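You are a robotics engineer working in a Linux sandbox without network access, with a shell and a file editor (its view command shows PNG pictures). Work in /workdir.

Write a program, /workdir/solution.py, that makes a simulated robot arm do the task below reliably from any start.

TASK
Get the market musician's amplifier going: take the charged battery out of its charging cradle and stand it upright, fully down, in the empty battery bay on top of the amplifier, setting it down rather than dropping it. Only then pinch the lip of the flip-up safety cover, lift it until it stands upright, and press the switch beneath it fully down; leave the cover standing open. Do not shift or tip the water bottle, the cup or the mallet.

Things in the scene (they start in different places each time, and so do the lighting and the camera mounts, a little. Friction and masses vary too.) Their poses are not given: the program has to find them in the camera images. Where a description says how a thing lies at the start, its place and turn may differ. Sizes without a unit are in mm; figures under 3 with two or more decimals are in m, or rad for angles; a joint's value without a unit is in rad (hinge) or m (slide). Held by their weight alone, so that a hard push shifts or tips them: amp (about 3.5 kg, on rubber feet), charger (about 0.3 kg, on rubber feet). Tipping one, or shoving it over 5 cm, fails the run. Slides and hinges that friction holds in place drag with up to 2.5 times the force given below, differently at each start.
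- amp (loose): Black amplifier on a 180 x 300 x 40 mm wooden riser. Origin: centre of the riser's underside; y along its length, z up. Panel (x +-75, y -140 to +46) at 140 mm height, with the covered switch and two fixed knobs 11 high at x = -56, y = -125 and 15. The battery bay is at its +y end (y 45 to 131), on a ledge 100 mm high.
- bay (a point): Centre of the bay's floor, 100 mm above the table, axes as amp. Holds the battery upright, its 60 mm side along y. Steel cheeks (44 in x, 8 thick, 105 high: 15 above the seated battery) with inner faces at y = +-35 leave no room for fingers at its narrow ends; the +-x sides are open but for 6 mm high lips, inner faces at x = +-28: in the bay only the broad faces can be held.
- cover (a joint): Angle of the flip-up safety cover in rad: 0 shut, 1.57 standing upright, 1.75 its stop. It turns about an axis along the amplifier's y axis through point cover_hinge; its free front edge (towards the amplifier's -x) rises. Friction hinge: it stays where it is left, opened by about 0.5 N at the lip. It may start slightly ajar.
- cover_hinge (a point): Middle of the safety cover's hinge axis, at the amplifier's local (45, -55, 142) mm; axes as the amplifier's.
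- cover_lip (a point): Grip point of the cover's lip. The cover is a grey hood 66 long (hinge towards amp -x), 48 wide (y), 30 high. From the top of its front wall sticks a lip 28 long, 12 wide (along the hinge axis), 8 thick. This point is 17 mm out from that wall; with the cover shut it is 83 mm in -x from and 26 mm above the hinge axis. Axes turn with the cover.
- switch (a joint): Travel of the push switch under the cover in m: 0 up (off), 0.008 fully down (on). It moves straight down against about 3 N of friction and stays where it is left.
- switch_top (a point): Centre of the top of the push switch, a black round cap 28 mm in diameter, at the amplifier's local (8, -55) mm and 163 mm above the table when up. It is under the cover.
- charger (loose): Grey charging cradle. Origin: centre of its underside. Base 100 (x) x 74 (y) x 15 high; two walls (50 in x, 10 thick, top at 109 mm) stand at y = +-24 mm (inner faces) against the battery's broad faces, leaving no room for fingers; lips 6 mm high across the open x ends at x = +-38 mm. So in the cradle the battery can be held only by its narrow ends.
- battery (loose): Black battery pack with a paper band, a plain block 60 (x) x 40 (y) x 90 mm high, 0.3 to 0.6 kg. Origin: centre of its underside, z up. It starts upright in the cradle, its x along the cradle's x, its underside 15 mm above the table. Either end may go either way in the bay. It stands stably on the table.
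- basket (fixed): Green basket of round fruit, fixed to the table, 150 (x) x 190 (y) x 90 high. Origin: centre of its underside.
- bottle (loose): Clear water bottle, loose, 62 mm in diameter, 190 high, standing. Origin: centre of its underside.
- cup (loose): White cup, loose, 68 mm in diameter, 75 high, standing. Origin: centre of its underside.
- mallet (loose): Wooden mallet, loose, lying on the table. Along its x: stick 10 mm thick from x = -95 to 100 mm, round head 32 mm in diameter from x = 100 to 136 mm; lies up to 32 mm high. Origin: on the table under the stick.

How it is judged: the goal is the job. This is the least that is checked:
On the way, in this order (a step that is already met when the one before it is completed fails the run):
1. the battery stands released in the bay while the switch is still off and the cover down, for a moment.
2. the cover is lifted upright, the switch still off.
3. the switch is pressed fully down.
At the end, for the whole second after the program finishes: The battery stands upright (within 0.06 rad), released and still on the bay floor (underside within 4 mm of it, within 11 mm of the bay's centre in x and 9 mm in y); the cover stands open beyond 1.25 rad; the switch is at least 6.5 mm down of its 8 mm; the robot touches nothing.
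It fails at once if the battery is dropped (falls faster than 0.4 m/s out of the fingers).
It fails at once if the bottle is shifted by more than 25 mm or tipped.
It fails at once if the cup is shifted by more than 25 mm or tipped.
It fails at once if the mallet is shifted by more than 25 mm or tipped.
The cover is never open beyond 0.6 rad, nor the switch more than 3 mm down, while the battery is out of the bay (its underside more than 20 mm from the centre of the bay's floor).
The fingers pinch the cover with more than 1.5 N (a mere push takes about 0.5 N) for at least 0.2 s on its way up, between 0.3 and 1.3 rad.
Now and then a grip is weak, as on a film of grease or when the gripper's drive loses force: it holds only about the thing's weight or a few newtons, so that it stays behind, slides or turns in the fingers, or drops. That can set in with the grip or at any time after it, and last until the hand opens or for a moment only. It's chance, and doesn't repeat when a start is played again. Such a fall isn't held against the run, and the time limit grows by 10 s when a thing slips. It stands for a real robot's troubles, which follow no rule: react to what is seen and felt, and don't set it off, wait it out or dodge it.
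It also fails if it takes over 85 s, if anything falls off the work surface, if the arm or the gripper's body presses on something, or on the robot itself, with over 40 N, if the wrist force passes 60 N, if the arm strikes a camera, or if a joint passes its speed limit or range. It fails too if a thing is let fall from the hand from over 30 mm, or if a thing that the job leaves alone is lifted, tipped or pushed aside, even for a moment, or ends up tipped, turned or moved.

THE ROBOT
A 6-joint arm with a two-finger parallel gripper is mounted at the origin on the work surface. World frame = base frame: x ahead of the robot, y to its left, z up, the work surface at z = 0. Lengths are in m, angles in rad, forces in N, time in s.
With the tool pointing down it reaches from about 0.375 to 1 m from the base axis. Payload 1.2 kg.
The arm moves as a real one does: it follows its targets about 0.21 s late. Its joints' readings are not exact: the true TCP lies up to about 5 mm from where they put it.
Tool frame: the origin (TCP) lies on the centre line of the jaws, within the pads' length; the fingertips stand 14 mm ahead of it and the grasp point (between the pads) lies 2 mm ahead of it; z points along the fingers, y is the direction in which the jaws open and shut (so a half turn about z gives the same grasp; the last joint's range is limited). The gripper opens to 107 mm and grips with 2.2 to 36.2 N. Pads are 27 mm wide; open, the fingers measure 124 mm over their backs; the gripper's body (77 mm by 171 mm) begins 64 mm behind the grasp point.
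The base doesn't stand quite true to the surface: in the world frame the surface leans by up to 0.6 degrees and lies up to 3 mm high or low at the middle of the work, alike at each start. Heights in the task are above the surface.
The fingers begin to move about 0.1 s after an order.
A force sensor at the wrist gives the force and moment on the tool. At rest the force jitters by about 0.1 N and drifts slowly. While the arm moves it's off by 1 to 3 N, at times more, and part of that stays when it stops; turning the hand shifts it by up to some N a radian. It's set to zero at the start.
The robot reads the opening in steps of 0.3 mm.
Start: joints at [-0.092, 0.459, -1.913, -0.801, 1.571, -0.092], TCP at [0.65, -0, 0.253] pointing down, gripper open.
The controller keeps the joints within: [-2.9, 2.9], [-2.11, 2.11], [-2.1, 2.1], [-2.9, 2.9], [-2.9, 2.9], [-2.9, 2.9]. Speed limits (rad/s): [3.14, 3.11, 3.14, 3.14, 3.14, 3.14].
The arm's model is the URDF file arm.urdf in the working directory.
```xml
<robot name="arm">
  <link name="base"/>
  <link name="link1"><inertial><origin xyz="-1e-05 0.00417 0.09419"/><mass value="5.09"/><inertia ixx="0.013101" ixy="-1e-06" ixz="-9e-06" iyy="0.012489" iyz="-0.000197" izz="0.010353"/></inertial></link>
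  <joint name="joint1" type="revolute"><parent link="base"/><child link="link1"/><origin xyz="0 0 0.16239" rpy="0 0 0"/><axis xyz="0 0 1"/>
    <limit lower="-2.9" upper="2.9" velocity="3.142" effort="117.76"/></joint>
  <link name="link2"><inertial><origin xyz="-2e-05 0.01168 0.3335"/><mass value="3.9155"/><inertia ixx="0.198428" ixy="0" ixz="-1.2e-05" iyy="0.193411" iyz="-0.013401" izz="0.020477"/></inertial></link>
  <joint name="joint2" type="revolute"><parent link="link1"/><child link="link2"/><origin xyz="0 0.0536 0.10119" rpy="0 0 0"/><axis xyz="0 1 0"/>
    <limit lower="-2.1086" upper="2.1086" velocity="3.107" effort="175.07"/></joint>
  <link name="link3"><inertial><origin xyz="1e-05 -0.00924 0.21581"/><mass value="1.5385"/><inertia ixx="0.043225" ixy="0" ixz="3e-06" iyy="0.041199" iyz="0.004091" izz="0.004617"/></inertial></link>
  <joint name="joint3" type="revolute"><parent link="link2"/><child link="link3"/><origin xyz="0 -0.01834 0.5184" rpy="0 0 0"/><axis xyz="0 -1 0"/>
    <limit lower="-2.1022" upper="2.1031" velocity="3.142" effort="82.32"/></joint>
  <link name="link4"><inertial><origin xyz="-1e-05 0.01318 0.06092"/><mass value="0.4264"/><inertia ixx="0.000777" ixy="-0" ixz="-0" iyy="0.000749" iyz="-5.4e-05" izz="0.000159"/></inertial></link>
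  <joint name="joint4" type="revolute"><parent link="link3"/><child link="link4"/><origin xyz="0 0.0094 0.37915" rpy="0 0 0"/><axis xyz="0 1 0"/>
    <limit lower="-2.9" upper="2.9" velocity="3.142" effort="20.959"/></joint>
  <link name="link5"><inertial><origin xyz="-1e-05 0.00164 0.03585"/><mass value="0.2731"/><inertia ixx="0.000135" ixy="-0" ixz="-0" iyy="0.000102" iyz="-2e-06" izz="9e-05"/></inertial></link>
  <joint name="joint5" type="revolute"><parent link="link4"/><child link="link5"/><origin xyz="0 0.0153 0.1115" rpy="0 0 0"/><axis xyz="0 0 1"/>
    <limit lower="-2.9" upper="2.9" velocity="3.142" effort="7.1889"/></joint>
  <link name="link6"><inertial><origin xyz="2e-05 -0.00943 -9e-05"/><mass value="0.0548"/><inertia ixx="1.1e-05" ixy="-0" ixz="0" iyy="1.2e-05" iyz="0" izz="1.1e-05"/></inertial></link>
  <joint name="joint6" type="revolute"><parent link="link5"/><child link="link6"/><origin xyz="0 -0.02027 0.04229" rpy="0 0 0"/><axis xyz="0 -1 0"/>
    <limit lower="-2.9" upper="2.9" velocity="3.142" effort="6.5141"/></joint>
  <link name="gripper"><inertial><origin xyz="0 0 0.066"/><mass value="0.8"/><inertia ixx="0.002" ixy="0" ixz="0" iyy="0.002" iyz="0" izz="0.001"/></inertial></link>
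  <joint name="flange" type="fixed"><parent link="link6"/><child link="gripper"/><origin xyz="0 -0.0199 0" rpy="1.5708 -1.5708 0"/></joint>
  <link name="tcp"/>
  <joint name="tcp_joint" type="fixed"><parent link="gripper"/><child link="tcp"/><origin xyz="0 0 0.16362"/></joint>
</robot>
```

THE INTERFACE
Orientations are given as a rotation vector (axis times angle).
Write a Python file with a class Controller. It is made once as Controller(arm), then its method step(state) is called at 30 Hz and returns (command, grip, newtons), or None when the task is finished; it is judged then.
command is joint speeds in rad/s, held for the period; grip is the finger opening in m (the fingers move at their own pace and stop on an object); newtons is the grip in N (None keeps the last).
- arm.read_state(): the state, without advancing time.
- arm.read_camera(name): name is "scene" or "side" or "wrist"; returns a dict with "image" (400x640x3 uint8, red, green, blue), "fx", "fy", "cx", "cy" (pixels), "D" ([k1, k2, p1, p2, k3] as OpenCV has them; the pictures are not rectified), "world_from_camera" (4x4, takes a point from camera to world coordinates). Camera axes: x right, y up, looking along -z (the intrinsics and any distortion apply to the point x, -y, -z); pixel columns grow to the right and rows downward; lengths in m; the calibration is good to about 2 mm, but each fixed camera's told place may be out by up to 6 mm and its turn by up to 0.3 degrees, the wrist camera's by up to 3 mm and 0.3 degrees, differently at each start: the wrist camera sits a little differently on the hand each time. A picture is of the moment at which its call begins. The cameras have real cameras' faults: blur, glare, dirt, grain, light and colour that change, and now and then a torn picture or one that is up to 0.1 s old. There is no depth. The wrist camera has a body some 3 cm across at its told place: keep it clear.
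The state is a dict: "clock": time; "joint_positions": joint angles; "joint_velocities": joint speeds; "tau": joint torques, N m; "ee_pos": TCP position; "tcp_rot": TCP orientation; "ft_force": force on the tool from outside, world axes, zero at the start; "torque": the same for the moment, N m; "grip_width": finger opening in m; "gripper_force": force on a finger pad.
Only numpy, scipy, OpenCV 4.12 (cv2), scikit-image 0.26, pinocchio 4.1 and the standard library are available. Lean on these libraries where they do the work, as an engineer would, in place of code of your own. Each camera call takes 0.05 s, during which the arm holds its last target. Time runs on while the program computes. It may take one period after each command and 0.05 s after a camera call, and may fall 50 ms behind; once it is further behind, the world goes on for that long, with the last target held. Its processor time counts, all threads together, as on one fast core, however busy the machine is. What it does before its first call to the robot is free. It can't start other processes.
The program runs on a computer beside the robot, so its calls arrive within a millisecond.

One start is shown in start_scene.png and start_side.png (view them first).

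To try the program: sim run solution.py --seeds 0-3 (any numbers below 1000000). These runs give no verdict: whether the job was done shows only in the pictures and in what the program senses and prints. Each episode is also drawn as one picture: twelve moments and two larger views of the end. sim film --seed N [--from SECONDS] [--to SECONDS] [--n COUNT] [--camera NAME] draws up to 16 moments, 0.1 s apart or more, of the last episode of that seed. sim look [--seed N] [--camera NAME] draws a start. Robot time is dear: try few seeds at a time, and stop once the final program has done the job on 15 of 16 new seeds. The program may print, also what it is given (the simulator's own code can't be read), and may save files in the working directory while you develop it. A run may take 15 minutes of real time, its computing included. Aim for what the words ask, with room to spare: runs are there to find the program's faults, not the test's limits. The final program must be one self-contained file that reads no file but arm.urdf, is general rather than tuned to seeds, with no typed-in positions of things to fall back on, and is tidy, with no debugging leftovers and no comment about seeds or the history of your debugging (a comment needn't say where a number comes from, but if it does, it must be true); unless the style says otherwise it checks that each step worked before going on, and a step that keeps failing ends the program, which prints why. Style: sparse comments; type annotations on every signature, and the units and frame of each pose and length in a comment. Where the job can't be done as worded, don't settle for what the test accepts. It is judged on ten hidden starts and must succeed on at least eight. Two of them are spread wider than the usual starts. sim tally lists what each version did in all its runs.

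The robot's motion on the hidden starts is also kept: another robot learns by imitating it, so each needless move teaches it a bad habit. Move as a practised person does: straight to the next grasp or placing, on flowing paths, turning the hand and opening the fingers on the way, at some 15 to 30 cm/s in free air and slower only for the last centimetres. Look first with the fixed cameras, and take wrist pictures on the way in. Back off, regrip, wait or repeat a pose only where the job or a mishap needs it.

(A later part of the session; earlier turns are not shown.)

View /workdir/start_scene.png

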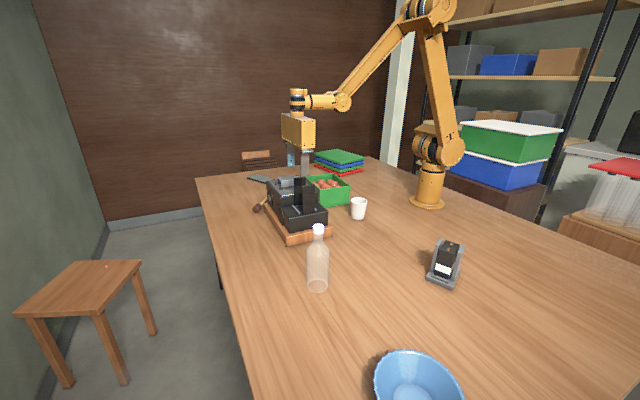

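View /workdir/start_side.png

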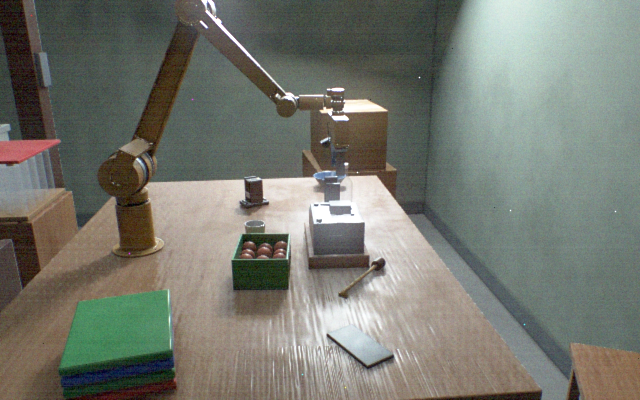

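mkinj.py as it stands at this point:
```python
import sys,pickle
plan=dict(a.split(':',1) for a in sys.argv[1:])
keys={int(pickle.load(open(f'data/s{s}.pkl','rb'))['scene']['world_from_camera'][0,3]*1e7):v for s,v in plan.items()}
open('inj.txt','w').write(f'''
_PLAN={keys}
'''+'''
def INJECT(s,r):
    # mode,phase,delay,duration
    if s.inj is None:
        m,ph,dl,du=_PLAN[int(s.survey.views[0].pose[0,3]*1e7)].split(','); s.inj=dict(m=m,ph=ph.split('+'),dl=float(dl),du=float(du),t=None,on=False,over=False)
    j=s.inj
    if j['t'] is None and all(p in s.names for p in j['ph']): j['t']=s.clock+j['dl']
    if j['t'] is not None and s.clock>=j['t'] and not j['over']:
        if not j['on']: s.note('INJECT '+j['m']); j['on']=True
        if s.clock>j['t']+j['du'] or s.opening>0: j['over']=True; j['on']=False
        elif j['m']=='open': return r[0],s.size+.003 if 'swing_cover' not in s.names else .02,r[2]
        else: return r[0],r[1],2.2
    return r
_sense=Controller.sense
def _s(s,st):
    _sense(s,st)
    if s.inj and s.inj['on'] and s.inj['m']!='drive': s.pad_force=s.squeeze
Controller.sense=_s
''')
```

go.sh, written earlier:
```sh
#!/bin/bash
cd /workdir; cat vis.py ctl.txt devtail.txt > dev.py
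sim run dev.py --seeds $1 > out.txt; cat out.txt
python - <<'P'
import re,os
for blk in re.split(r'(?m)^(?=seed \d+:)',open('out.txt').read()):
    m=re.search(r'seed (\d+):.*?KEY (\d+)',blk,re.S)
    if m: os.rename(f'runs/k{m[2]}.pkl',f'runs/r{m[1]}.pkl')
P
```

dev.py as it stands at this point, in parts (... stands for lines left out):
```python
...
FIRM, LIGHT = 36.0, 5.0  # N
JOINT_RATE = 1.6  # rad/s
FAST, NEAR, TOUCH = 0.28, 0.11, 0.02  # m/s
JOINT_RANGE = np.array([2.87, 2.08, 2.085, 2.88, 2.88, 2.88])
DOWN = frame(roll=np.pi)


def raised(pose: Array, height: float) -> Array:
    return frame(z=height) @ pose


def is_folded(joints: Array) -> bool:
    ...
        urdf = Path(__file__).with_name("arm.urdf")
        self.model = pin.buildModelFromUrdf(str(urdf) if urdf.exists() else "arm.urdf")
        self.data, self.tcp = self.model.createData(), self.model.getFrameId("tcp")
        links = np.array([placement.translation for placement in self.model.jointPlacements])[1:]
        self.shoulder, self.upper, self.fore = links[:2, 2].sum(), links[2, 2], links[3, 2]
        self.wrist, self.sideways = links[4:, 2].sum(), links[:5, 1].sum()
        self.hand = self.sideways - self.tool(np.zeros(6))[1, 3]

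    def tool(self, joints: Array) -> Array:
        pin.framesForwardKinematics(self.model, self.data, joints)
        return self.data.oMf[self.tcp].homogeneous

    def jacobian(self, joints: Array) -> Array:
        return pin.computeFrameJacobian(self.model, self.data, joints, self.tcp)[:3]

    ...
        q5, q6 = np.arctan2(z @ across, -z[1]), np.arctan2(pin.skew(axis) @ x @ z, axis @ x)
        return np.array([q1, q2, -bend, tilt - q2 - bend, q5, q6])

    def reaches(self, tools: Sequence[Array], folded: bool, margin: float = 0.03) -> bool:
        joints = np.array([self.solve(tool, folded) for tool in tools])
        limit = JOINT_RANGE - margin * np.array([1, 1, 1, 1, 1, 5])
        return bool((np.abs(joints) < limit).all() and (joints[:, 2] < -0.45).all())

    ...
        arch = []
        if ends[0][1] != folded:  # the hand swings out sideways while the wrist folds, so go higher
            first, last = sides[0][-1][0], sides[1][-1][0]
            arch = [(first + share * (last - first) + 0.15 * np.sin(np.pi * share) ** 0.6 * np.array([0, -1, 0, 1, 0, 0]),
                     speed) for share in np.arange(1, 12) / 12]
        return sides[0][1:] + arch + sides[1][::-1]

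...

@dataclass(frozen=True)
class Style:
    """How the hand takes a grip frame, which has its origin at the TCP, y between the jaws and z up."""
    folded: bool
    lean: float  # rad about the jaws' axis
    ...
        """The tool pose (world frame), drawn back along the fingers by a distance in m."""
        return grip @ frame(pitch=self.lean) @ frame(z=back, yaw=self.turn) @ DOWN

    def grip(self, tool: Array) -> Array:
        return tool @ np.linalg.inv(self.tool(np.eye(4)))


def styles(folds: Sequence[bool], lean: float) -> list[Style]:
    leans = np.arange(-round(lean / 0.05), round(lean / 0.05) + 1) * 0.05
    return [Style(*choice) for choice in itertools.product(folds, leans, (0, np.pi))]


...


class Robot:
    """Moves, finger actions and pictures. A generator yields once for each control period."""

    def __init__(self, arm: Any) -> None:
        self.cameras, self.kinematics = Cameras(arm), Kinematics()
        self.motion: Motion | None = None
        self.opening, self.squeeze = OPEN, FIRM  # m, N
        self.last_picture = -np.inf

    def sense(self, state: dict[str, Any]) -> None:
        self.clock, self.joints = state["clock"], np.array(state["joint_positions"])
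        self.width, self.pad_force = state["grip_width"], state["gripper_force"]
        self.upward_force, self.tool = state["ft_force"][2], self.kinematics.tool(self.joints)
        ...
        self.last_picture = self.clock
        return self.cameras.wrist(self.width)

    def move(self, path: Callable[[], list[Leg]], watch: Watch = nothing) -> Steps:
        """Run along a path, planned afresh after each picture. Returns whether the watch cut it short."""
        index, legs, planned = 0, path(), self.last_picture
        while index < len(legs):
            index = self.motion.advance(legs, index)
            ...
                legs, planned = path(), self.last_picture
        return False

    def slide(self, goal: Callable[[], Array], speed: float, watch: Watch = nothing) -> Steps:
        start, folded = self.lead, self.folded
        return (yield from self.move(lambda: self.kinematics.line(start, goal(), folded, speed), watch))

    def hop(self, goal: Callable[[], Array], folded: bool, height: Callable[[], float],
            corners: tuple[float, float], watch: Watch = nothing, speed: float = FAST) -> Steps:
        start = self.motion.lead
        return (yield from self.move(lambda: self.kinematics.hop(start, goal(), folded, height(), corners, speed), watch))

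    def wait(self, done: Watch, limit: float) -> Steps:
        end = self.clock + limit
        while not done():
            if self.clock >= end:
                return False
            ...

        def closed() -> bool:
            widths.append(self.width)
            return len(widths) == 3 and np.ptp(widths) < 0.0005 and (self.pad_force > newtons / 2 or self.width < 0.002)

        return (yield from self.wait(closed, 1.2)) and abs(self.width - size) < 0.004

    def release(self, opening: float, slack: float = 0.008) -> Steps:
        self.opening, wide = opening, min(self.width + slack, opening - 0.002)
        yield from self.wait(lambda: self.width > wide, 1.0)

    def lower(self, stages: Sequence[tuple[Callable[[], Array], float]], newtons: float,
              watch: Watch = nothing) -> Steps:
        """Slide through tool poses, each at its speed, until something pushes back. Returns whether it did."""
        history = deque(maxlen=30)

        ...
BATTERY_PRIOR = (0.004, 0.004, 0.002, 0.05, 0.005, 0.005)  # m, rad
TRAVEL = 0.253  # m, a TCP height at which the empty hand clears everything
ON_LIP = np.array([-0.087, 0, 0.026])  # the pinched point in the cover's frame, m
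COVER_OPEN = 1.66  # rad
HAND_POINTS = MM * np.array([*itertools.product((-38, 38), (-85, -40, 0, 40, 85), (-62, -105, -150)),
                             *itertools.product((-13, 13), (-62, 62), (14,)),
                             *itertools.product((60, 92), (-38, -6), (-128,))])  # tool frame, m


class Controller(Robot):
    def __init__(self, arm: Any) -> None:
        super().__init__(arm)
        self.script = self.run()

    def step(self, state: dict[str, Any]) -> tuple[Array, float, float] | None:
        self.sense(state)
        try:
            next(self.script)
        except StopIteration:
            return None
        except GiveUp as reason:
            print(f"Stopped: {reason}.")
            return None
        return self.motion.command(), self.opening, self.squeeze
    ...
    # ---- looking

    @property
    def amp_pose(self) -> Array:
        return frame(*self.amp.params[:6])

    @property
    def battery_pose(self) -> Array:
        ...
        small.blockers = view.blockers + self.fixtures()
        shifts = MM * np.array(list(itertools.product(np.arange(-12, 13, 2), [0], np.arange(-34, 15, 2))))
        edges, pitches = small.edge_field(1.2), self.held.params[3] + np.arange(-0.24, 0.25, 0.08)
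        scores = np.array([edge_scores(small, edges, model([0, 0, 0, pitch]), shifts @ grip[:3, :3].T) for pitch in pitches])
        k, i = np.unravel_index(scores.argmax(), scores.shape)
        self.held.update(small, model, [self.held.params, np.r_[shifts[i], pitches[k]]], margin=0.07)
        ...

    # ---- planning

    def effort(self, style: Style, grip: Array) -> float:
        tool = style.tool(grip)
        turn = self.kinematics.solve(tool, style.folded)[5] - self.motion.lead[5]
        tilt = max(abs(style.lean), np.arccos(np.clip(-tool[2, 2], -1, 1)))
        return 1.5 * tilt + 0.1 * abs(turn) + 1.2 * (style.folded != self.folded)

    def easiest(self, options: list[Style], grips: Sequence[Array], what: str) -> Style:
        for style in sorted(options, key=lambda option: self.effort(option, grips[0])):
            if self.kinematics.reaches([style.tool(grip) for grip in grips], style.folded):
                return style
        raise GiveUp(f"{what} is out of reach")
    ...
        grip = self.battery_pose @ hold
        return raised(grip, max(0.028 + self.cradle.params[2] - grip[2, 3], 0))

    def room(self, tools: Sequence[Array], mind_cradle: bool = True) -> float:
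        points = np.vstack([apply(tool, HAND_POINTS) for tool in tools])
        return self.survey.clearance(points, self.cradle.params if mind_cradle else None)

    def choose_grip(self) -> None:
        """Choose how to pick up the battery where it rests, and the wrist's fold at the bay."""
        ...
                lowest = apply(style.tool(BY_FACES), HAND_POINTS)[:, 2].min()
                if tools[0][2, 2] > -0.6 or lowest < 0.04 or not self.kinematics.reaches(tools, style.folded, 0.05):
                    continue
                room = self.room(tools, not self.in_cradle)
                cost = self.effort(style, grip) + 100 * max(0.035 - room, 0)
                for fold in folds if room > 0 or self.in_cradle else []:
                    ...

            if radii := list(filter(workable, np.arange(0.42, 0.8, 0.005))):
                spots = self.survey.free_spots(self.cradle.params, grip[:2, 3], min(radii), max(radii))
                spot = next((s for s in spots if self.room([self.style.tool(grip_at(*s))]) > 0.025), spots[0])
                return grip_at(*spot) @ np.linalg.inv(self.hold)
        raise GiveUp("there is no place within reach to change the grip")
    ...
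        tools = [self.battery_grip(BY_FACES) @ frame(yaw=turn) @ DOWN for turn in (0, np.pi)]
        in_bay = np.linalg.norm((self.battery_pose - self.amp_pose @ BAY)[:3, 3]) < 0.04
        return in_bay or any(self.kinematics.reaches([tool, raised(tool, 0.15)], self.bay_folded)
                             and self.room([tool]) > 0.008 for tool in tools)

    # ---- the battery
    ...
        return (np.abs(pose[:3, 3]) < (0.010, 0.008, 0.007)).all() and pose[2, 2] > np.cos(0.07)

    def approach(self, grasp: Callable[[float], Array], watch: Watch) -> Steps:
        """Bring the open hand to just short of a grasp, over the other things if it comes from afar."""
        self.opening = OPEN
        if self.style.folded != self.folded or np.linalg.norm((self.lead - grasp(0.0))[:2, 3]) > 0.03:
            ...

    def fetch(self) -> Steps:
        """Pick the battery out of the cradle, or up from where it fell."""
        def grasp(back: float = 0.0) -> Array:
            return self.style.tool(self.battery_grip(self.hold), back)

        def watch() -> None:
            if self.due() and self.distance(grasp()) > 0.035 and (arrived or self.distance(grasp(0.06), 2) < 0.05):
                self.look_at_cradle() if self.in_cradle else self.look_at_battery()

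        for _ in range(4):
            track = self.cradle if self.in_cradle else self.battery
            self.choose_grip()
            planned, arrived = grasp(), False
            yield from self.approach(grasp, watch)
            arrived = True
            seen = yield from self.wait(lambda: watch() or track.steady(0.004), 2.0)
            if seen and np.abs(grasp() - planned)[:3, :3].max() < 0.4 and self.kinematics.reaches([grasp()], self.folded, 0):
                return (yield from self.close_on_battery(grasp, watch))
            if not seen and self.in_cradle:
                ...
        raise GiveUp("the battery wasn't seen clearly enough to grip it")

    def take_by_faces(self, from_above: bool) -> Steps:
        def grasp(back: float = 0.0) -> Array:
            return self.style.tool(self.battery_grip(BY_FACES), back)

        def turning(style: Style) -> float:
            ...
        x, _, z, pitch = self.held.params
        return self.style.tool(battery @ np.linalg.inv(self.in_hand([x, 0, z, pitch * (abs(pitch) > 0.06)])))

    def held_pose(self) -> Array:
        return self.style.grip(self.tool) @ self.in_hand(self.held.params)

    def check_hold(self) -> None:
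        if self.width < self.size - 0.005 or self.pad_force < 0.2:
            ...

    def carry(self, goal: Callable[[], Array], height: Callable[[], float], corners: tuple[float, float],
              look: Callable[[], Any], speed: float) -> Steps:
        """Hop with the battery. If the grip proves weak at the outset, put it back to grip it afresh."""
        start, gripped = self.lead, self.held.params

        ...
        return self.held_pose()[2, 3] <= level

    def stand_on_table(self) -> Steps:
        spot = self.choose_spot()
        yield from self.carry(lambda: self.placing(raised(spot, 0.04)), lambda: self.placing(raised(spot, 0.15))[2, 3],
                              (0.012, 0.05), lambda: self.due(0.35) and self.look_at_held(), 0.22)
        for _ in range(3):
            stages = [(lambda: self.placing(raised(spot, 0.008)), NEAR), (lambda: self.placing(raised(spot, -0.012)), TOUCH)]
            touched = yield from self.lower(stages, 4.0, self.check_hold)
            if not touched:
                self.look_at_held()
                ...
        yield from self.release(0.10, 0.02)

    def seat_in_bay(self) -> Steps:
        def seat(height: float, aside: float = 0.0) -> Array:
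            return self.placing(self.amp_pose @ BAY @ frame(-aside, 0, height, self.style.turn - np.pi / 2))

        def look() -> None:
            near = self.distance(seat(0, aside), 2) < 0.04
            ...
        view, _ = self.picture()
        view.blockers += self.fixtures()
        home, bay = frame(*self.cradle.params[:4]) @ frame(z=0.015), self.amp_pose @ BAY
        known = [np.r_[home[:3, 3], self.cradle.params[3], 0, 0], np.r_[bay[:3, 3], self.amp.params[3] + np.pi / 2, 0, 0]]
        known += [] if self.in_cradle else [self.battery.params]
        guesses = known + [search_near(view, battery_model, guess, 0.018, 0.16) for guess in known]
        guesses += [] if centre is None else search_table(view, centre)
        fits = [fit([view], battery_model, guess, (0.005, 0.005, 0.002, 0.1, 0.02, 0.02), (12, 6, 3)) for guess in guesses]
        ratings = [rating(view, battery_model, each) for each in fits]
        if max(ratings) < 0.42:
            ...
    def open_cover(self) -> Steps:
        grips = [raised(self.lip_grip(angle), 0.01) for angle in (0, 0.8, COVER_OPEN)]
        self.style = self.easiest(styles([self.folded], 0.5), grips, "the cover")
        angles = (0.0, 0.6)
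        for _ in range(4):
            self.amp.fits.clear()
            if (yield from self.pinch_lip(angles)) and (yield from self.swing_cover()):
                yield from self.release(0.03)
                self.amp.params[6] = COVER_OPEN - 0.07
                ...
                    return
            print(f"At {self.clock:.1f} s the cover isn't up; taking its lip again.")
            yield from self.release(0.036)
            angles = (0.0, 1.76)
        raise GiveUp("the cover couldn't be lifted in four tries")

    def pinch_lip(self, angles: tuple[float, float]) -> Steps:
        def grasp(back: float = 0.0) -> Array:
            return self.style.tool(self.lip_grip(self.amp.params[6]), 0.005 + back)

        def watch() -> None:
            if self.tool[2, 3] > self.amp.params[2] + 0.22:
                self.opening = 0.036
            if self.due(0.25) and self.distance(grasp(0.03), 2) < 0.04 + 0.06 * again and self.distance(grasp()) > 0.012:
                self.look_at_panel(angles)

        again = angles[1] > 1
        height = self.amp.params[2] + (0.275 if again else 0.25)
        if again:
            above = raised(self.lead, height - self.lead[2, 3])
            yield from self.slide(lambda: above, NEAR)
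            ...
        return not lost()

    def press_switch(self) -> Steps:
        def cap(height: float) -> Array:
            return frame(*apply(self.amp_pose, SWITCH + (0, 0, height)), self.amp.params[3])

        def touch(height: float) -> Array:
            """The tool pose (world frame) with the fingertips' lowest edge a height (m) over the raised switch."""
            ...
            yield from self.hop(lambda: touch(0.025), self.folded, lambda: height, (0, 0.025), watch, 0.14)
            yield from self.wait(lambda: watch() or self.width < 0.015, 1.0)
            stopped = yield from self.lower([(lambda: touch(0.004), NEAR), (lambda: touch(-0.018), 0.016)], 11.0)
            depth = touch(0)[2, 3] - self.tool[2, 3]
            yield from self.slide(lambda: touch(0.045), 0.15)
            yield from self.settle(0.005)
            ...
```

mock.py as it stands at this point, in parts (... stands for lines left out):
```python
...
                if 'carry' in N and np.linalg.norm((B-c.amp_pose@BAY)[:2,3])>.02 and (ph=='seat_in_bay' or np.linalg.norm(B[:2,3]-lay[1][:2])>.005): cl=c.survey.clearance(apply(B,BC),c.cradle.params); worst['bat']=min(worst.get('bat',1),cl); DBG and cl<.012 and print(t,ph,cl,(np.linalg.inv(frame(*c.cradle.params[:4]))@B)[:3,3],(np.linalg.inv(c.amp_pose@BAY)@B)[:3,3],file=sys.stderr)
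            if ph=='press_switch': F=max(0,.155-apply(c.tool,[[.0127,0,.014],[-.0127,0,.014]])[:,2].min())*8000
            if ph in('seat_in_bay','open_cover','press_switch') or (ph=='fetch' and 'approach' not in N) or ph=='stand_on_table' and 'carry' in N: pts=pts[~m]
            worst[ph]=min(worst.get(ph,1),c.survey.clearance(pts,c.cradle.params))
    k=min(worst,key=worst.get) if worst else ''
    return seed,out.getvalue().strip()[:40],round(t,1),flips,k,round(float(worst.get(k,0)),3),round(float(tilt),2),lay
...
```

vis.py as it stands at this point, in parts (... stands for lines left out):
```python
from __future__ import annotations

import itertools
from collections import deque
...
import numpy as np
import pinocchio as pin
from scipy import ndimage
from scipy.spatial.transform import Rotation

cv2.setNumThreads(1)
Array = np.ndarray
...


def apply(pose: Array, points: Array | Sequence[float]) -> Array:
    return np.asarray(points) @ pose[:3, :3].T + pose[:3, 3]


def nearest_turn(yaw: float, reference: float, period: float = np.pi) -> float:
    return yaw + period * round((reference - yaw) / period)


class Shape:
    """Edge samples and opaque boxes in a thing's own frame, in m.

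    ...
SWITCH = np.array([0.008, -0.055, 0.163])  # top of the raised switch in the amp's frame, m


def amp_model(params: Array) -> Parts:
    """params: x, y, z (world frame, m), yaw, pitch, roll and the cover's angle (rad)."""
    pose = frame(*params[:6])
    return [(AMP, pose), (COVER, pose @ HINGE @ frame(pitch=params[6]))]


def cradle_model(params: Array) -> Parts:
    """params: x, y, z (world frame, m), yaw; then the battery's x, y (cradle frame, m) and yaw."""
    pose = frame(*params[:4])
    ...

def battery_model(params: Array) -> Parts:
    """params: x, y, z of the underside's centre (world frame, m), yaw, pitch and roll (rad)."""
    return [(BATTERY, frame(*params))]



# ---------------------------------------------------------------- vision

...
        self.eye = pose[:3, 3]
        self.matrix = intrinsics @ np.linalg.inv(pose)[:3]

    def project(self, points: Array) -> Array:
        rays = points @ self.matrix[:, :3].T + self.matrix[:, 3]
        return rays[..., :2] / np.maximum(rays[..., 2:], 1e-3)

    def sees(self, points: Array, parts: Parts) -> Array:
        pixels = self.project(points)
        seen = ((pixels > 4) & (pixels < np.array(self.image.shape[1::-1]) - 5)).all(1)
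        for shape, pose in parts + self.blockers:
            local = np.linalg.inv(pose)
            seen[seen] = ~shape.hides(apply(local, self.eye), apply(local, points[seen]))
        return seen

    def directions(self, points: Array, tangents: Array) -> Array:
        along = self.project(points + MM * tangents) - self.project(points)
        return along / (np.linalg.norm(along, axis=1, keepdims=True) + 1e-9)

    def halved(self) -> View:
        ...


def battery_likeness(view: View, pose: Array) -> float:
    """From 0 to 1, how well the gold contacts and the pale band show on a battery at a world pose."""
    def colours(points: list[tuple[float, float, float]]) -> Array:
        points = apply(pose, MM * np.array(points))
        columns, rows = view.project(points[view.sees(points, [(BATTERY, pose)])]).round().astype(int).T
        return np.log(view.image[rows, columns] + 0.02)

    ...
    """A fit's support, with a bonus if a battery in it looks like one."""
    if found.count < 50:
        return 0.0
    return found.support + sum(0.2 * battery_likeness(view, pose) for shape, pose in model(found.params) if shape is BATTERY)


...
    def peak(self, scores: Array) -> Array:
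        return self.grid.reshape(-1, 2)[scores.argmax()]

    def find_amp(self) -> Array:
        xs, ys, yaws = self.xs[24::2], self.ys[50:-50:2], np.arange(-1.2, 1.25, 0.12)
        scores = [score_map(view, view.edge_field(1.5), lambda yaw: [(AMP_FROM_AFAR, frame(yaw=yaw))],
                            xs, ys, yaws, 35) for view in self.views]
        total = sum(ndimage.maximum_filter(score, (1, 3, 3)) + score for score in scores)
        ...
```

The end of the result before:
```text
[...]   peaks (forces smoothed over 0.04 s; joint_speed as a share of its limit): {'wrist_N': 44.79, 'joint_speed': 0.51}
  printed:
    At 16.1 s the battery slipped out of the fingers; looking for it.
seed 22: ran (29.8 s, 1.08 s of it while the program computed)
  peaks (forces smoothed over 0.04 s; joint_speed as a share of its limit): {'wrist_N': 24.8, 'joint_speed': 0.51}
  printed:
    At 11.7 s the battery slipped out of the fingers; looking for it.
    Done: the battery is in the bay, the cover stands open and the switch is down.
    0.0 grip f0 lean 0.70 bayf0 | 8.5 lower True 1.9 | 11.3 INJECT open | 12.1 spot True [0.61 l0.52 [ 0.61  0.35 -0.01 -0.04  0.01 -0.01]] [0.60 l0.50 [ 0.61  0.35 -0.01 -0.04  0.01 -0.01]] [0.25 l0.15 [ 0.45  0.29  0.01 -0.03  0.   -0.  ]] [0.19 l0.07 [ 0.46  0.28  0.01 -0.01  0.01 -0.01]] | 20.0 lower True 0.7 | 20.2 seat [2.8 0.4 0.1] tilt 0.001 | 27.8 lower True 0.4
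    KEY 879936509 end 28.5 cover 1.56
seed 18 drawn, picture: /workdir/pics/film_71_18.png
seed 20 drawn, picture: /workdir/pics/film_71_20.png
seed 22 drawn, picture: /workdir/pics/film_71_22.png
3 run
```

View /workdir/pics/film_71_20.png

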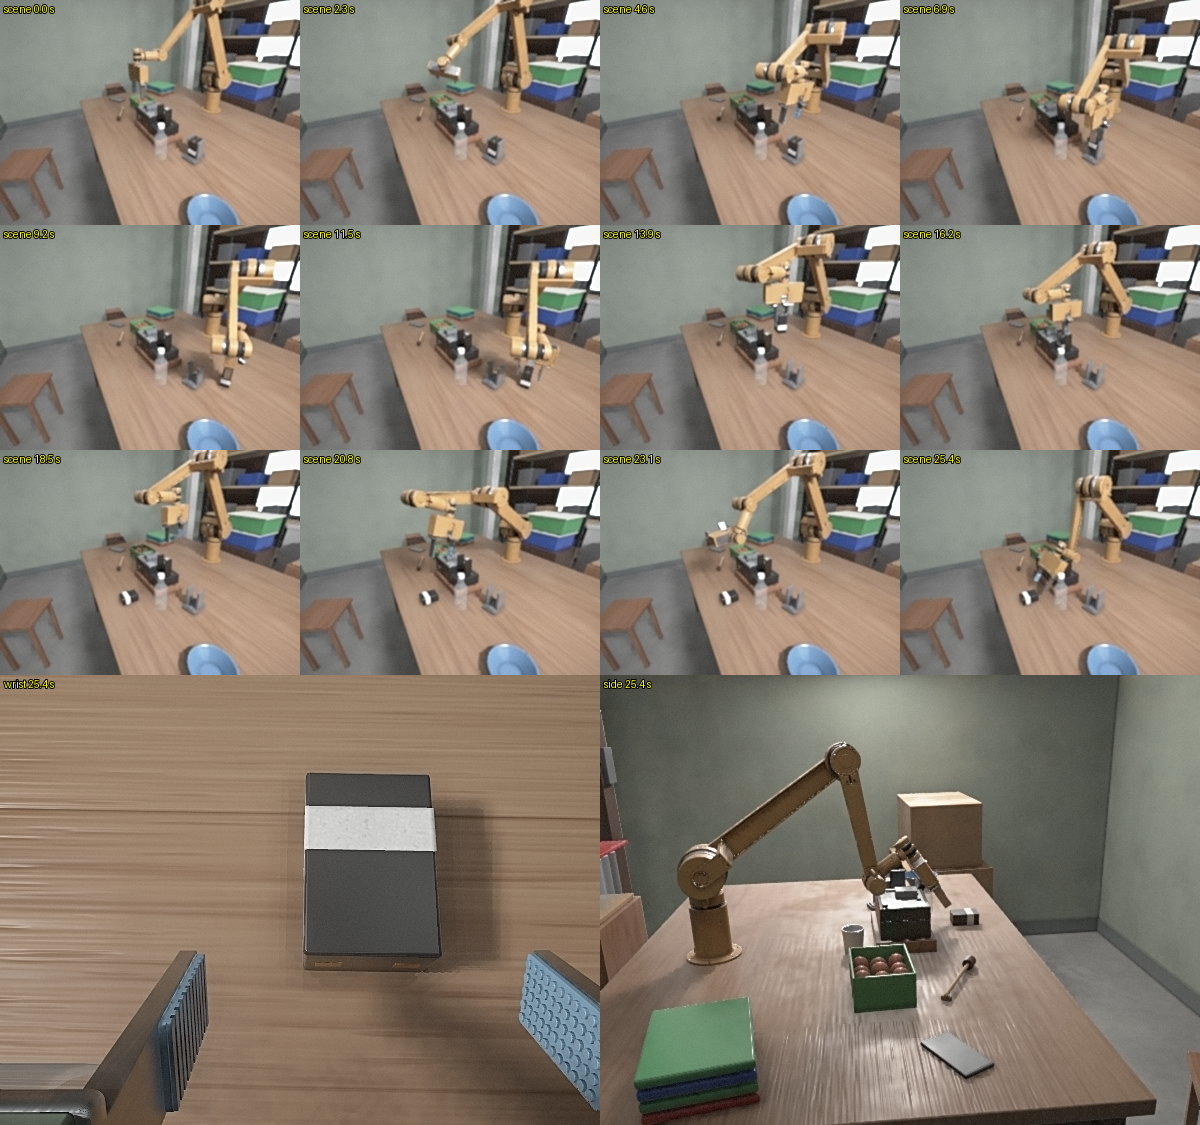

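```bash
cd /workdir; python - <<'E'
s=open('mot.txt').read()
s=s.replace('''    def jacobian(self''','''    def spine(self, joints: Array) -> Array:
        """Points (world frame, m) along the forearm's front half and through the wrist's joints."""
        pin.forwardKinematics(self.model, self.data, joints)
        elbow, *wrist = (self.data.oMi[joint].translation for joint in range(3, 7))
        return np.vstack([np.linspace(elbow, wrist[0], 7)[3:], np.linspace(wrist[0], wrist[1], 3)[1:], wrist[2]])

    def jacobian(self''')
open('mot.txt','w').write(s)
s=open('task.txt').read()
s=s.replace('''    def room(self, tools: Sequence[Array], mind_cradle: bool = True) -> float:
        points = np.vstack([apply(tool, HAND_POINTS) for tool in tools])
        return self.survey.clearance(points, self.cradle.params if mind_cradle else None)
''','''    def room(self, tools: Sequence[Array], folded: bool, mind_cradle: bool = True) -> float:
        """The least gap (m) between the other things and the hand or arm at tool poses (world frame)."""
        hand = np.vstack([apply(tool, HAND_POINTS) for tool in tools])
        arm = np.vstack([self.kinematics.spine(self.kinematics.solve(tool, folded)) for tool in tools])
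        return min(self.survey.clearance(hand, self.cradle.params if mind_cradle else None),
                   self.survey.clearance(arm, self.cradle.params) - ARM_RADIUS, arm[:, 2].min() - ARM_RADIUS)
''')
s=s.replace("self.room(tools, not self.in_cradle)","self.room(tools, style.folded, not self.in_cradle)")
s=s.replace("self.room([self.style.tool(grip_at(*s))]) > 0.025","self.room([self.style.tool(grip_at(*s))], self.style.folded) > 0.025")
s=s.replace("self.room([tool]) > 0.008","self.room([tool], self.bay_folded) > 0.008")
s=s.replace("COVER_OPEN = 1.66  # rad\n","COVER_OPEN = 1.66  # rad\nARM_RADIUS = 0.06  # m\n")
open('task.txt','w').write(s)
s=open('mock.py').read()
s=s.replace("            worst[ph]=min(","            sp=c.kinematics.spine(q); worst['arm '+ph]=min(worst.get('arm '+ph,1),c.survey.clearance(sp,c.cradle.params)-.06,sp[:,2].min()-.06)\n            worst[ph]=min(")
open('mock.py','w').write(s)
E
OMP_NUM_THREADS=1 python mock.py 300
```

```text
0
[20 20] [161 127  12] 21.416666666666668
```

```bash
cd /workdir; python mkinj.py 20:open,seat_in_bay+lower,0.9,0.4 23:open,stand_on_table+carry,1.15,0.4 25:open,seat_in_bay+carry,1.3,0.4; ./go.sh 20,23,25 inj.txt
```

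```text
seed 20: ran (27.13 s, 1.57 s of it while the program computed)
  peaks (forces smoothed over 0.04 s; joint_speed as a share of its limit): {'wrist_N': 30.0, 'joint_speed': 0.51}
  printed:
    At 16.0 s the battery slipped out of the fingers; looking for it.
    Done: the battery is in the bay, the cover stands open and the switch is down.
    0.0 grip f1 lean 0.00 bayf1 | 9.8 lower True -2.8 | 15.6 INJECT open | 16.2 spot False [0.36 l0.39 [0.57 0.17 0.1  1.57 0.   0.01]] [0.26 l0.22 [ 0.57  0.16  0.1   1.56 -0.01  0.  ]] [0.00 l0.00 [0.52 0.37 0.01 0.26 0.   0.  ]] [0.00 l0.00 [ 0.4   0.46 -0.    0.51 -0.    0.  ]] | 17.2 spot True [0.50 l0.82 [0.57 0.16 0.1  1.53 0.   0.01]] [0.49 l0.77 [ 0.57  0.16  0.1   1.53 -0.    0.01]] [0.37 l0.28 [0.52 0.37 0.01 0.24 0.   0.  ]] [0.24 l0.13 [ 0.53  0.35  0.01  0.44 -0.   -0.  ]] | 25.1 lower True -0.2
    KEY 905422399 end 25.83 cover 1.65
seed 23: ran (35.38 s, 1.84 s of it while the program computed)
  peaks (forces smoothed over 0.04 s; joint_speed as a share of its limit): {'wrist_N': 13.42, 'joint_speed': 0.51}
  printed:
    At 7.3 s the battery slipped out of the fingers; looking for it.
    Done: the battery is in the bay, the cover stands open and the switch is down.
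    0.0 grip f0 lean -0.40 bayf0 | 6.9 INJECT open | 7.6 spot False [0.21 l0.30 [ 0.44 -0.43  0.02 -0.47 -0.    0.  ]] [0.17 l0.05 [ 0.45 -0.42  0.02 -0.25 -0.   -0.01]] [0.00 l0.00 [0.65 0.01 0.1  1.33 0.   0.  ]] [0.00 l0.00 [ 0.63 -0.01  0.1   1.17  0.    0.  ]] | 8.7 spot True [0.47 l0.58 [ 0.54 -0.38  0.02  3.77 -0.    1.58]] [0.31 l0.08 [ 0.62 -0.57  0.02  5.2  -0.    1.57]] [0.31 l0.24 [ 0.55 -0.36  0.03  3.78  1.57 -0.  ]] [0.30 l0.39 [ 0.53 -0.37  0.03  2.18  1.58 -0.  ]] | 8.7 grip f1 lean 0.75 bayf1 | 18.0 lower True 2.2 | 25.9 lower True -2.8 | 26.1 seat [-0.2 -0.9 -0. ] tilt 0.002 | 33.3 lower True 0.1
    KEY 659295273 end 34.08 cover 1.61
seed 25: ran (47.02 s, 4.07 s of it while the program computed)
  peaks (forces smoothed over 0.04 s; joint_speed as a share of its limit): {'wrist_N': 22.8, 'joint_speed': 0.51}
  printed:
    At 12.3 s the battery slipped out of the fingers; looking for it.
    Done: the battery is in the bay, the cover stands open and the switch is down.
    0.0 grip f0 lean 0.00 bayf0 | 8.4 lower True -2.0 | 11.8 INJECT open | 12.6 spot False [0.26 l0.08 [ 0.47 -0.46  0.02  0.58  0.   -0.  ]] [0.26 l0.03 [ 0.47 -0.46  0.02  0.58  0.   -0.01]] [0.00 l0.00 [0.65 0.01 0.1  1.49 0.   0.  ]] [0.00 l0.00 [ 0.35 -0.54  0.    0.3   0.    0.  ]] | 13.2 spot False [0.37 l0.41 [ 0.52 -0.44  0.03  3.74  1.57 -0.  ]] [0.31 l0.09 [ 0.47 -0.46  0.02  0.6   0.   -0.  ]] [0.30 l0.16 [ 0.46 -0.39  0.02  0.59 -0.    1.58]] [0.29 l0.07 [ 0.47 -0.46  0.02  0.58  0.    0.  ]] | 14.8 spot False [0.26 l0.15 [ 0.47 -0.41  0.02  0.58 -0.    1.57]] [0.24 l0.04 [ 0.48 -0.45  0.    2.15 -0.   -0.  ]] [0.24 l0.04 [ 0.48 -0.45  0.    5.29  0.    0.  ]] [0.24 l0.27 [ 0.5  -0.42  0.03  3.72  1.57  0.  ]] | 16.7 spot False [0.31 l0.29 [ 0.51 -0.48  0.    0.58 -0.   -0.01]] [0.31 l0.29 [ 0.51 -0.48  0.    3.72  0.    0.01]] [0.30 l0.50 [ 0.44 -0.38  0.02  0.56  0.    1.57]] [0.24 l0.18 [ 0.52 -0.43  0.03  3.73  1.57 -0.  ]] | 18.6 spot False [0.33 l0.00 [ 0.52 -0.42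  0.02  5.32 -0.    1.57]] [0.33 l0.07 [ 0.53 -0.48  0.02  3.74 -0.01  1.57]] [0.32 l0.02 [ 0.48 -0.41  0.02  0.59  0.    1.57]] [0.29 l0.00 [ 0.69 -0.23  0.02  3.08  0.    1.57]] | 20.9 spot True [0.47 l0.88 [ 0.3  -0.66  0.02  1.38  0.    1.58]] [0.46 l0.04 [ 0.3  -0.72  0.02  2.95 -0.    1.57]] [0.39 l0.16 [ 0.32 -0.63  0.02  6.1   0.    1.57]] [0.39 l0.70 [ 0.3  -0.63  0.03  4.59  1.57  0.  ]] | 20.9 grip f0 lean 0.80 bayf0 | 28.6 lower True 2.4 | 37.2 lower True 1.1 | 37.4 seat [2.9 0.2 0.5] tilt 0.009 | 45.0 lower True -0.0
    KEY 825836608 end 45.72 cover 1.55
seed 20 drawn, picture: /workdir/pics/film_74_20.png
seed 23 drawn, picture: /workdir/pics/film_74_23.png
seed 25 drawn, picture: /workdir/pics/film_74_25.png
3 run
```

View /workdir/pics/film_74_25.png

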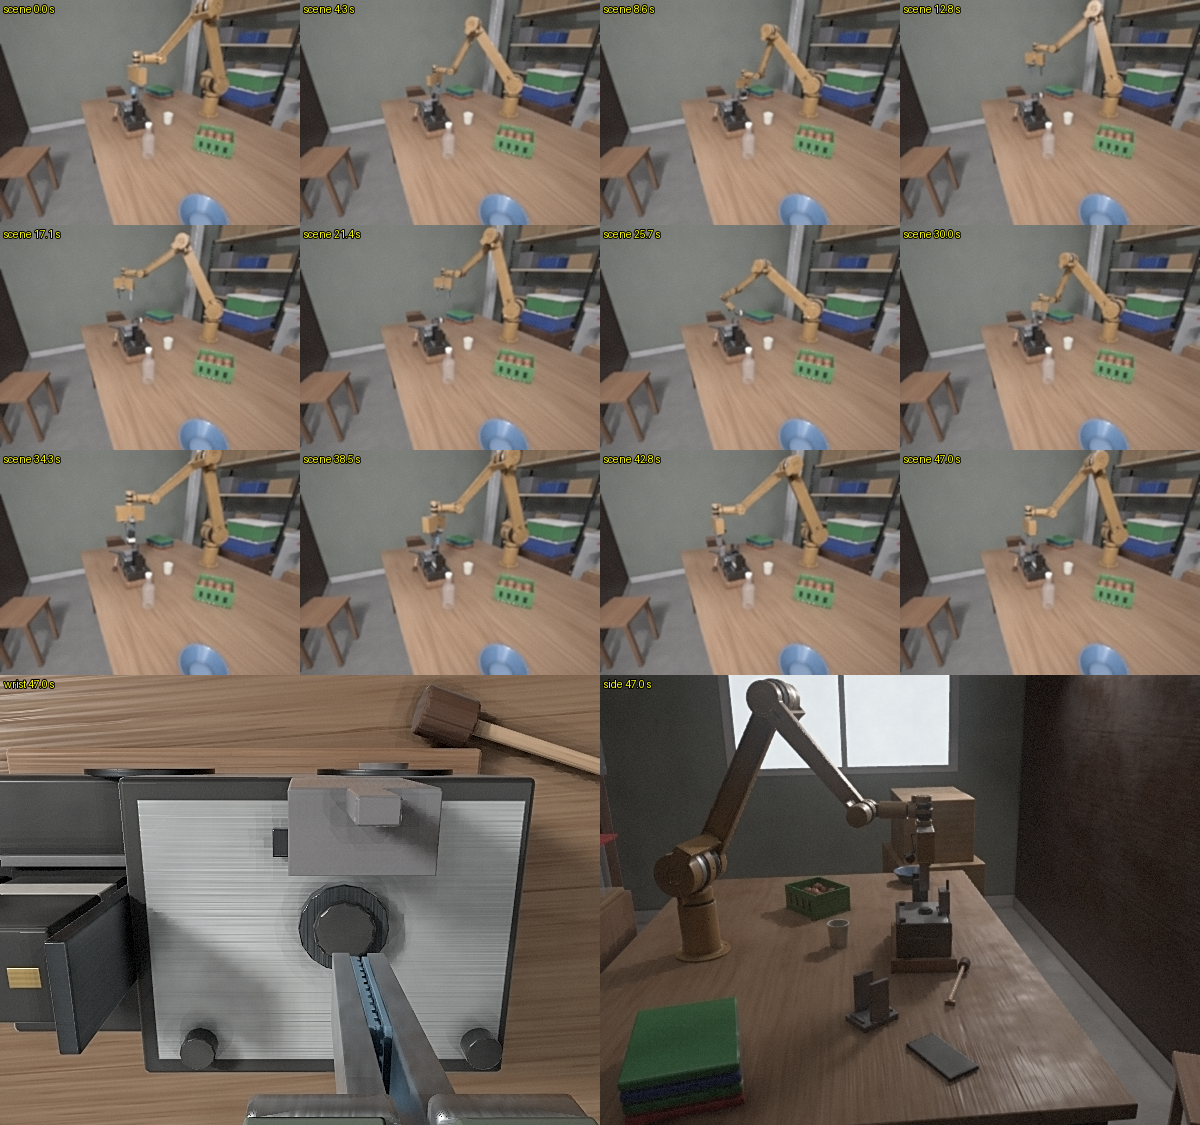

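```bash
cd /workdir; python - <<'E'
import re
def sub(f,pairs):
    s=open(f).read()
    for a,b in pairs:
        assert s.count(a)==1,(f,a,s.count(a))
        s=s.replace(a,b)
    open(f,'w').write(s)
sub('vis.py',[
('from __future__ import annotations\n','''"""Put the battery into the amplifier, lift the safety cover and press the switch.

The cradle frees only the battery's narrow ends and the bay only its broad faces, so the battery is
stood on the table and taken again on the way. The fixed cameras find things roughly, the wrist
camera fits edge models to them on the way in, and the wrist force ends each set-down and the press.

Unless a comment says otherwise, lengths are in m, angles in rad, forces in N and times in s, and a
pose is a 4x4 matrix in the world frame. A "tool" is a pose of the TCP frame. A "grip" is a pose with
its origin at the TCP, y between the jaws and z towards the top of the gripped thing.
"""
from __future__ import annotations
'''),
('from scipy.spatial.transform import Rotation\n',''),
('''def nearest_turn(yaw: float, reference: float, period: float = np.pi) -> float:
    return yaw + period * round((reference - yaw) / period)


''',''),
('''-> Array:
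    return np.asarray(points) @''','''-> Array:
    """Take points (m) from a pose's own frame to the frame that the pose is given in."""
    return np.asarray(points) @'''),
('frame(*params))]\n\n\n\n','frame(*params))]\n\n\n'),
('''    def project(self, points: Array) -> Array:
''','''    def project(self, points: Array) -> Array:
        """Pixels of points (world frame, m)."""
'''),
('''    def sees(self, points: Array, parts: Parts) -> Array:
''','''    def sees(self, points: Array, parts: Parts) -> Array:
        """Which points (world frame, m) are in the picture and hidden by no part or blocker."""
'''),
('''    def directions(self, points: Array, tangents: Array) -> Array:
''','''    def directions(self, points: Array, tangents: Array) -> Array:
        """Unit directions in the picture of edges through points (world frame, m)."""
'''),
('''    params: Array
    support''','''    params: Array  # as its model has them
    support'''),
('''    return found.support + sum(0.2 * battery_likeness(view, pose) for shape, pose in model(found.params) if shape is BATTERY)''',
'''    batteries = [pose for shape, pose in model(found.params) if shape is BATTERY]
    return found.support + sum(0.2 * battery_likeness(view, pose) for pose in batteries)'''),
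('on a battery at a world pose.','on a battery at a pose (world frame, m).'),
('''-> Array:
        points = apply(pose, MM''','''-> Array:
        """Log colours at the visible ones of some points (battery frame, mm)."""
        points = apply(pose, MM'''),
('''    def find_amp(self) -> Array:
''','''    def find_amp(self) -> Array:
        """The amp's x, y, z (world frame, m) and yaw."""
'''),
])
sub('mot.txt',[
('Array:\n    return frame(z=height)','Array:\n    """A pose (world frame, m) moved up by a height in m."""\n    return frame(z=height)'),
('2.88, 2.88, 2.88])\nDOWN = frame(roll=np.pi)','2.88, 2.88, 2.88])  # rad, either way\nDOWN = frame(roll=np.pi)  # the tool pointing down, in a grip frame'),
('self.model.jointPlacements])[1:]','self.model.jointPlacements])[1:]  # m'),
('    def tool(self, joints: Array) -> Array:\n','    def tool(self, joints: Array) -> Array:\n        """The tool pose (world frame, m) at joint angles."""\n'),
('margin: float = 0.03) -> bool:\n','margin: float = 0.03) -> bool:\n        """Whether tool poses (world frame, m) keep a margin (rad) from the joints\' limits."""\n'),
('''            arch = [(first + share * (last - first) + 0.15 * np.sin(np.pi * share) ** 0.6 * np.array([0, -1, 0, 1, 0, 0]),
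                     speed) for share in np.arange(1, 12) / 12]''','''            lift = np.array([0, -0.15, 0, 0.15, 0, 0])  # rad
            arch = [(first + share * (last - first) + lift * np.sin(np.pi * share) ** 0.6, speed)
                    for share in np.arange(1, 12) / 12]'''),
])
sub('task.txt',[
('"""How the hand takes a grip frame, which has its origin at the TCP, y between the jaws and z up."""','"""How the hand takes a grip."""'),
('    def grip(self, tool: Array) -> Array:\n','    def grip(self, tool: Array) -> Array:\n        """The grip frame of a tool pose (both in the world frame, m)."""\n'),
('-> list[Style]:\n    leans','-> list[Style]:\n    """All styles with these folds that lean by at most an angle in rad."""\n    leans'),
('''once for each control period."""

''','''once for each control period."""

    clock: float  # s
    joints: Array  # rad
    tool: Array  # world frame, m
    width: float  # m
    pad_force: float  # N
    upward_force: float  # N on the tool, world z

'''),
('''watch: Watch = nothing) -> Steps:
        start, folded''','''watch: Watch = nothing) -> Steps:
        """Go straight to a tool pose (world frame, m) at a speed in m/s."""
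        start, folded'''),
('''        start = self.motion.lead
        return (yield from self.move(lambda: self.kinematics.hop(start, goal(), folded, height(), corners, speed), watch))''',
'''        """Go to a tool pose by way of a TCP height (world frame, m), round corners with radii in m."""
        def path() -> list[Leg]:
            return self.kinematics.hop(start, goal(), folded, height(), corners, speed)

        start = self.motion.lead
        return (yield from self.move(path, watch))'''),
('''limit: float) -> Steps:
''','''limit: float) -> Steps:
        """Returns whether it was done within the limit (s)."""
'''),
('''watch: Watch = nothing) -> Steps:
        yield from self.wait(lambda: watch() or self.d''','''watch: Watch = nothing) -> Steps:
        """Let the hand catch up with the lead to within a distance in m."""
        yield from self.wait(lambda: watch() or self.d'''),
('''            return len(widths) == 3 and np.ptp(widths) < 0.0005 and (self.pad_force > newtons / 2 or self.width < 0.002)''',
'''            still = len(widths) == 3 and np.ptp(widths) < 0.0005
            return still and (self.pad_force > newtons / 2 or self.width < 0.002)'''),
('''slack: float = 0.008) -> Steps:
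''','''slack: float = 0.008) -> Steps:
        """Order an opening (m) and wait until the fingers have parted by the slack (m)."""
'''),
('"""Slide through tool poses, each at its speed, until something pushes back. Returns whether it did."""','"""Slide through tool poses (world frame, m) at their speeds. Returns whether something pushed back."""'),
('''class Controller(Robot):
''','''class Controller(Robot):
    survey: Survey
    amp: Track  # parameters of amp_model
    cradle: Track  # of cradle_model
    battery: Track  # of battery_model, once the battery has left the cradle
    held: Track  # of in_hand
    in_cradle: bool
    bay_folded: bool
    style: Style
    hold: Array  # BY_ENDS or BY_FACES
    size: float  # m, the held battery's size between the fingers

'''),
('    def amp_pose(self) -> Array:\n','    def amp_pose(self) -> Array:\n        """World frame, m."""\n'),
('''        scores = np.array([edge_scores(small, edges, model([0, 0, 0, pitch]), shifts @ grip[:3, :3].T) for pitch in pitches])''',
'''        moves = shifts @ grip[:3, :3].T
        scores = np.array([edge_scores(small, edges, model([0, 0, 0, pitch]), moves) for pitch in pitches])'''),
('    def effort(self, style: Style, grip: Array) -> float:\n','    def effort(self, style: Style, grip: Array) -> float:\n        """A cost for leaning, turning and folding the hand to take a grip (world frame, m)."""\n'),
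('what: str) -> Style:\n','what: str) -> Style:\n        """The style with the least effort that reaches all the grips (world frame, m)."""\n'),
('"""Bring the open hand to just short of a grasp, over the other things if it comes from afar."""','"""Bring the open hand to just short of a tool pose (world frame, m), over the other things."""'),
('''                self.look_at_cradle() if self.in_cradle else self.look_at_battery()

        for _ in range(4):
            track = self.cradle if self.in_cradle else self.battery
''','''                look()

        look = self.look_at_cradle if self.in_cradle else self.look_at_battery
        for _ in range(4):
            track = self.cradle if self.in_cradle else self.battery
'''),
('''            if seen and np.abs(grasp() - planned)[:3, :3].max() < 0.4 and self.kinematics.reaches([grasp()], self.folded, 0):''',
'''            as_planned = np.abs(grasp() - planned)[:3, :3].max() < 0.4
            if seen and as_planned and self.kinematics.reaches([grasp()], self.folded, 0):'''),
('    def held_pose(self) -> Array:\n','    def held_pose(self) -> Array:\n        """The held battery\'s pose (world frame, m)."""\n'),
('"""Hop with the battery. If the grip proves weak at the outset, put it back to grip it afresh."""','"""Hop with the battery (world frame, m). If the grip proves weak at the outset, put it back."""'),
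('''        spot = self.choose_spot()
        yield from self.carry(lambda: self.placing(raised(spot, 0.04)), lambda: self.placing(raised(spot, 0.15))[2, 3],
                              (0.012, 0.05), lambda: self.due(0.35) and self.look_at_held(), 0.22)
        for _ in range(3):
            stages = [(lambda: self.placing(raised(spot, 0.008)), NEAR), (lambda: self.placing(raised(spot, -0.012)), TOUCH)]
''','''        def over(height: float) -> Array:
            """The tool pose (world frame) with the battery a height (m) above the spot."""
            return self.placing(raised(spot, height))

        spot = self.choose_spot()
        yield from self.carry(lambda: over(0.04), lambda: over(0.15)[2, 3], (0.012, 0.05),
                              lambda: self.due(0.35) and self.look_at_held(), 0.22)
        for _ in range(3):
            stages = [(lambda: over(0.008), NEAR), (lambda: over(-0.012), TOUCH)]
'''),
('aside: float = 0.0) -> Array:\n','aside: float = 0.0) -> Array:\n            """The tool pose (world frame) with the battery above the bay\'s floor and towards its -x, in m."""\n'),
('''        known = [np.r_[home[:3, 3], self.cradle.params[3], 0, 0], np.r_[bay[:3, 3], self.amp.params[3] + np.pi / 2, 0, 0]]''',
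'''        known = [np.r_[home[:3, 3], self.cradle.params[3], 0, 0],
                 np.r_[bay[:3, 3], self.amp.params[3] + np.pi / 2, 0, 0]]'''),
('''        fits = [fit([view], battery_model, guess, (0.005, 0.005, 0.002, 0.1, 0.02, 0.02), (12, 6, 3)) for guess in guesses]''',
'''        prior = (0.005, 0.005, 0.002, 0.1, 0.02, 0.02)  # m, rad
        fits = [fit([view], battery_model, guess, prior, (12, 6, 3)) for guess in guesses]'''),
('''    def pinch_lip(self, angles: tuple[float, float]) -> Steps:
''','''    def pinch_lip(self, angles: tuple[float, float], again: bool) -> Steps:
        """Take the lip of the cover, which stands between two angles (rad). Returns whether it is held."""
'''),
('''            if self.due(0.25) and self.distance(grasp(0.03), 2) < 0.04 + 0.06 * again and self.distance(grasp()) > 0.012:''',
'''            near = self.distance(grasp(0.03), 2) < (0.1 if again else 0.04)
            if self.due(0.25) and near and self.distance(grasp()) > 0.012:'''),
('        again = angles[1] > 1\n',''),
('''        angles = (0.0, 0.6)
        for _ in range(4):
            self.amp.fits.clear()
            if (yield from self.pinch_lip(angles)) and''','''        for attempt in range(4):
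            self.amp.fits.clear()
            if (yield from self.pinch_lip(again=attempt > 0)) and'''),
('            angles = (0.0, 1.76)\n',''),
('''    def pinch_lip(self, angles: tuple[float, float], again: bool) -> Steps:
        """Take the lip of the cover, which stands between two angles (rad). Returns whether it is held."""''','''    def pinch_lip(self, again: bool) -> Steps:
        """Returns whether the lip is held. After a failed try the cover may stand at any angle."""'''),
('        height = self.amp.params[2] + (0.275 if again else 0.25)\n','        angles = (0.0, 1.76 if again else 0.6)  # rad\n        height = self.amp.params[2] + (0.275 if again else 0.25)  # world frame, m\n'),
('        def cap(height: float) -> Array:\n','        def cap(height: float) -> Array:\n            """A grip frame (world frame) a height (m) over the raised switch."""\n'),
('depth = touch(0)[2, 3] - self.tool[2, 3]','depth = touch(0)[2, 3] - self.tool[2, 3]  # m'),
])
s=open('task.txt').read()
s=s.replace('        def grasp(back: float = 0.0) -> Array:\n','        def grasp(back: float = 0.0) -> Array:\n            """The tool pose (world frame), drawn back by a distance in m."""\n')
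open('task.txt','w').write(s)
E
cat vis.py cam.txt mot.txt task.txt > solution.py
awk 'length>120{print FNR": "length}' solution.py; python -m pyflakes solution.py 2>&1 | head
python - <<'E'
import ast,re
src=open('/workdir/solution.py').read(); t=ast.parse(src)
for n in ast.walk(t):
    if isinstance(n,ast.FunctionDef):
        if n.returns is None or any(a.annotation is None and a.arg!='self' for a in n.args.args): print('ann',n.name)
        if len(re.findall(r'\b'+n.name+r'\b',src))<2: print('unused',n.name)
for n in t.body:
    if isinstance(n,ast.Assign):
        for x in ast.walk(n.targets[0]):
            if isinstance(x,ast.Name) and len(re.findall(r'\b'+x.id+r'\b',src))<2: print('unused',x.id)
print([m.start() for m in re.finditer(r'\n\n\n\n',src)], src.count('\n'))
E
grep -n -B4 -A2 '^# -----\|^class Cameras' solution.py | head -70; OMP_NUM_THREADS=1 python mock.py 60
```

```text
1060: 129
[] 1411
26-Array = np.ndarray
27-MM = 1e-3
28-
29-
30:# ---------------------------------------------------------------- geometry
31-
32-def frame(x: float = 0, y: float = 0, z: float = 0, yaw: float = 0,
--
156-    """params: x, y, z of the underside's centre (world frame, m), yaw, pitch and roll (rad)."""
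157-    return [(BATTERY, frame(*params))]
158-
159-
160:# ---------------------------------------------------------------- vision
161-
162-class View:
--
531-                       (box_distance(flat, frame(*cradle[:4]), (0.05, 0.037)), 0.021)]
532-        return min(np.hypot(gap.clip(0), (z - top).clip(0)).min() for gap, top in things)
533-
534-
535:class Cameras:
536-    """Rectified pictures, with the wrist camera's place corrected from where it sees the fingers."""
537-
--
570-        pose = tool @ frame(*-self.mount_error) @ self.mount
571-        return View(told.image, told.intrinsics, pose, [(hand_bulk(width), tool)]), tool
572-
573-
574:# ---------------------------------------------------------------- motion
575-
576-Leg = tuple[Array, float]  # joint angles (rad) and the TCP's speed on the way there (m/s)
--
706-        self.sent = self.sent + speeds * PERIOD
707-        return speeds
708-
709-
710:# ---------------------------------------------------------------- the robot's skills
711-
712-class GiveUp(Exception):
--
863-        self.motion.halt(self.joints)
864-        return touched
865-
866-
867:# ---------------------------------------------------------------- the job
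868-
869-HOLD = 0.068  # m, the TCP's height above the underside of the gripped battery
0
[20 20] [31 28  1] 21.388333333333335
```

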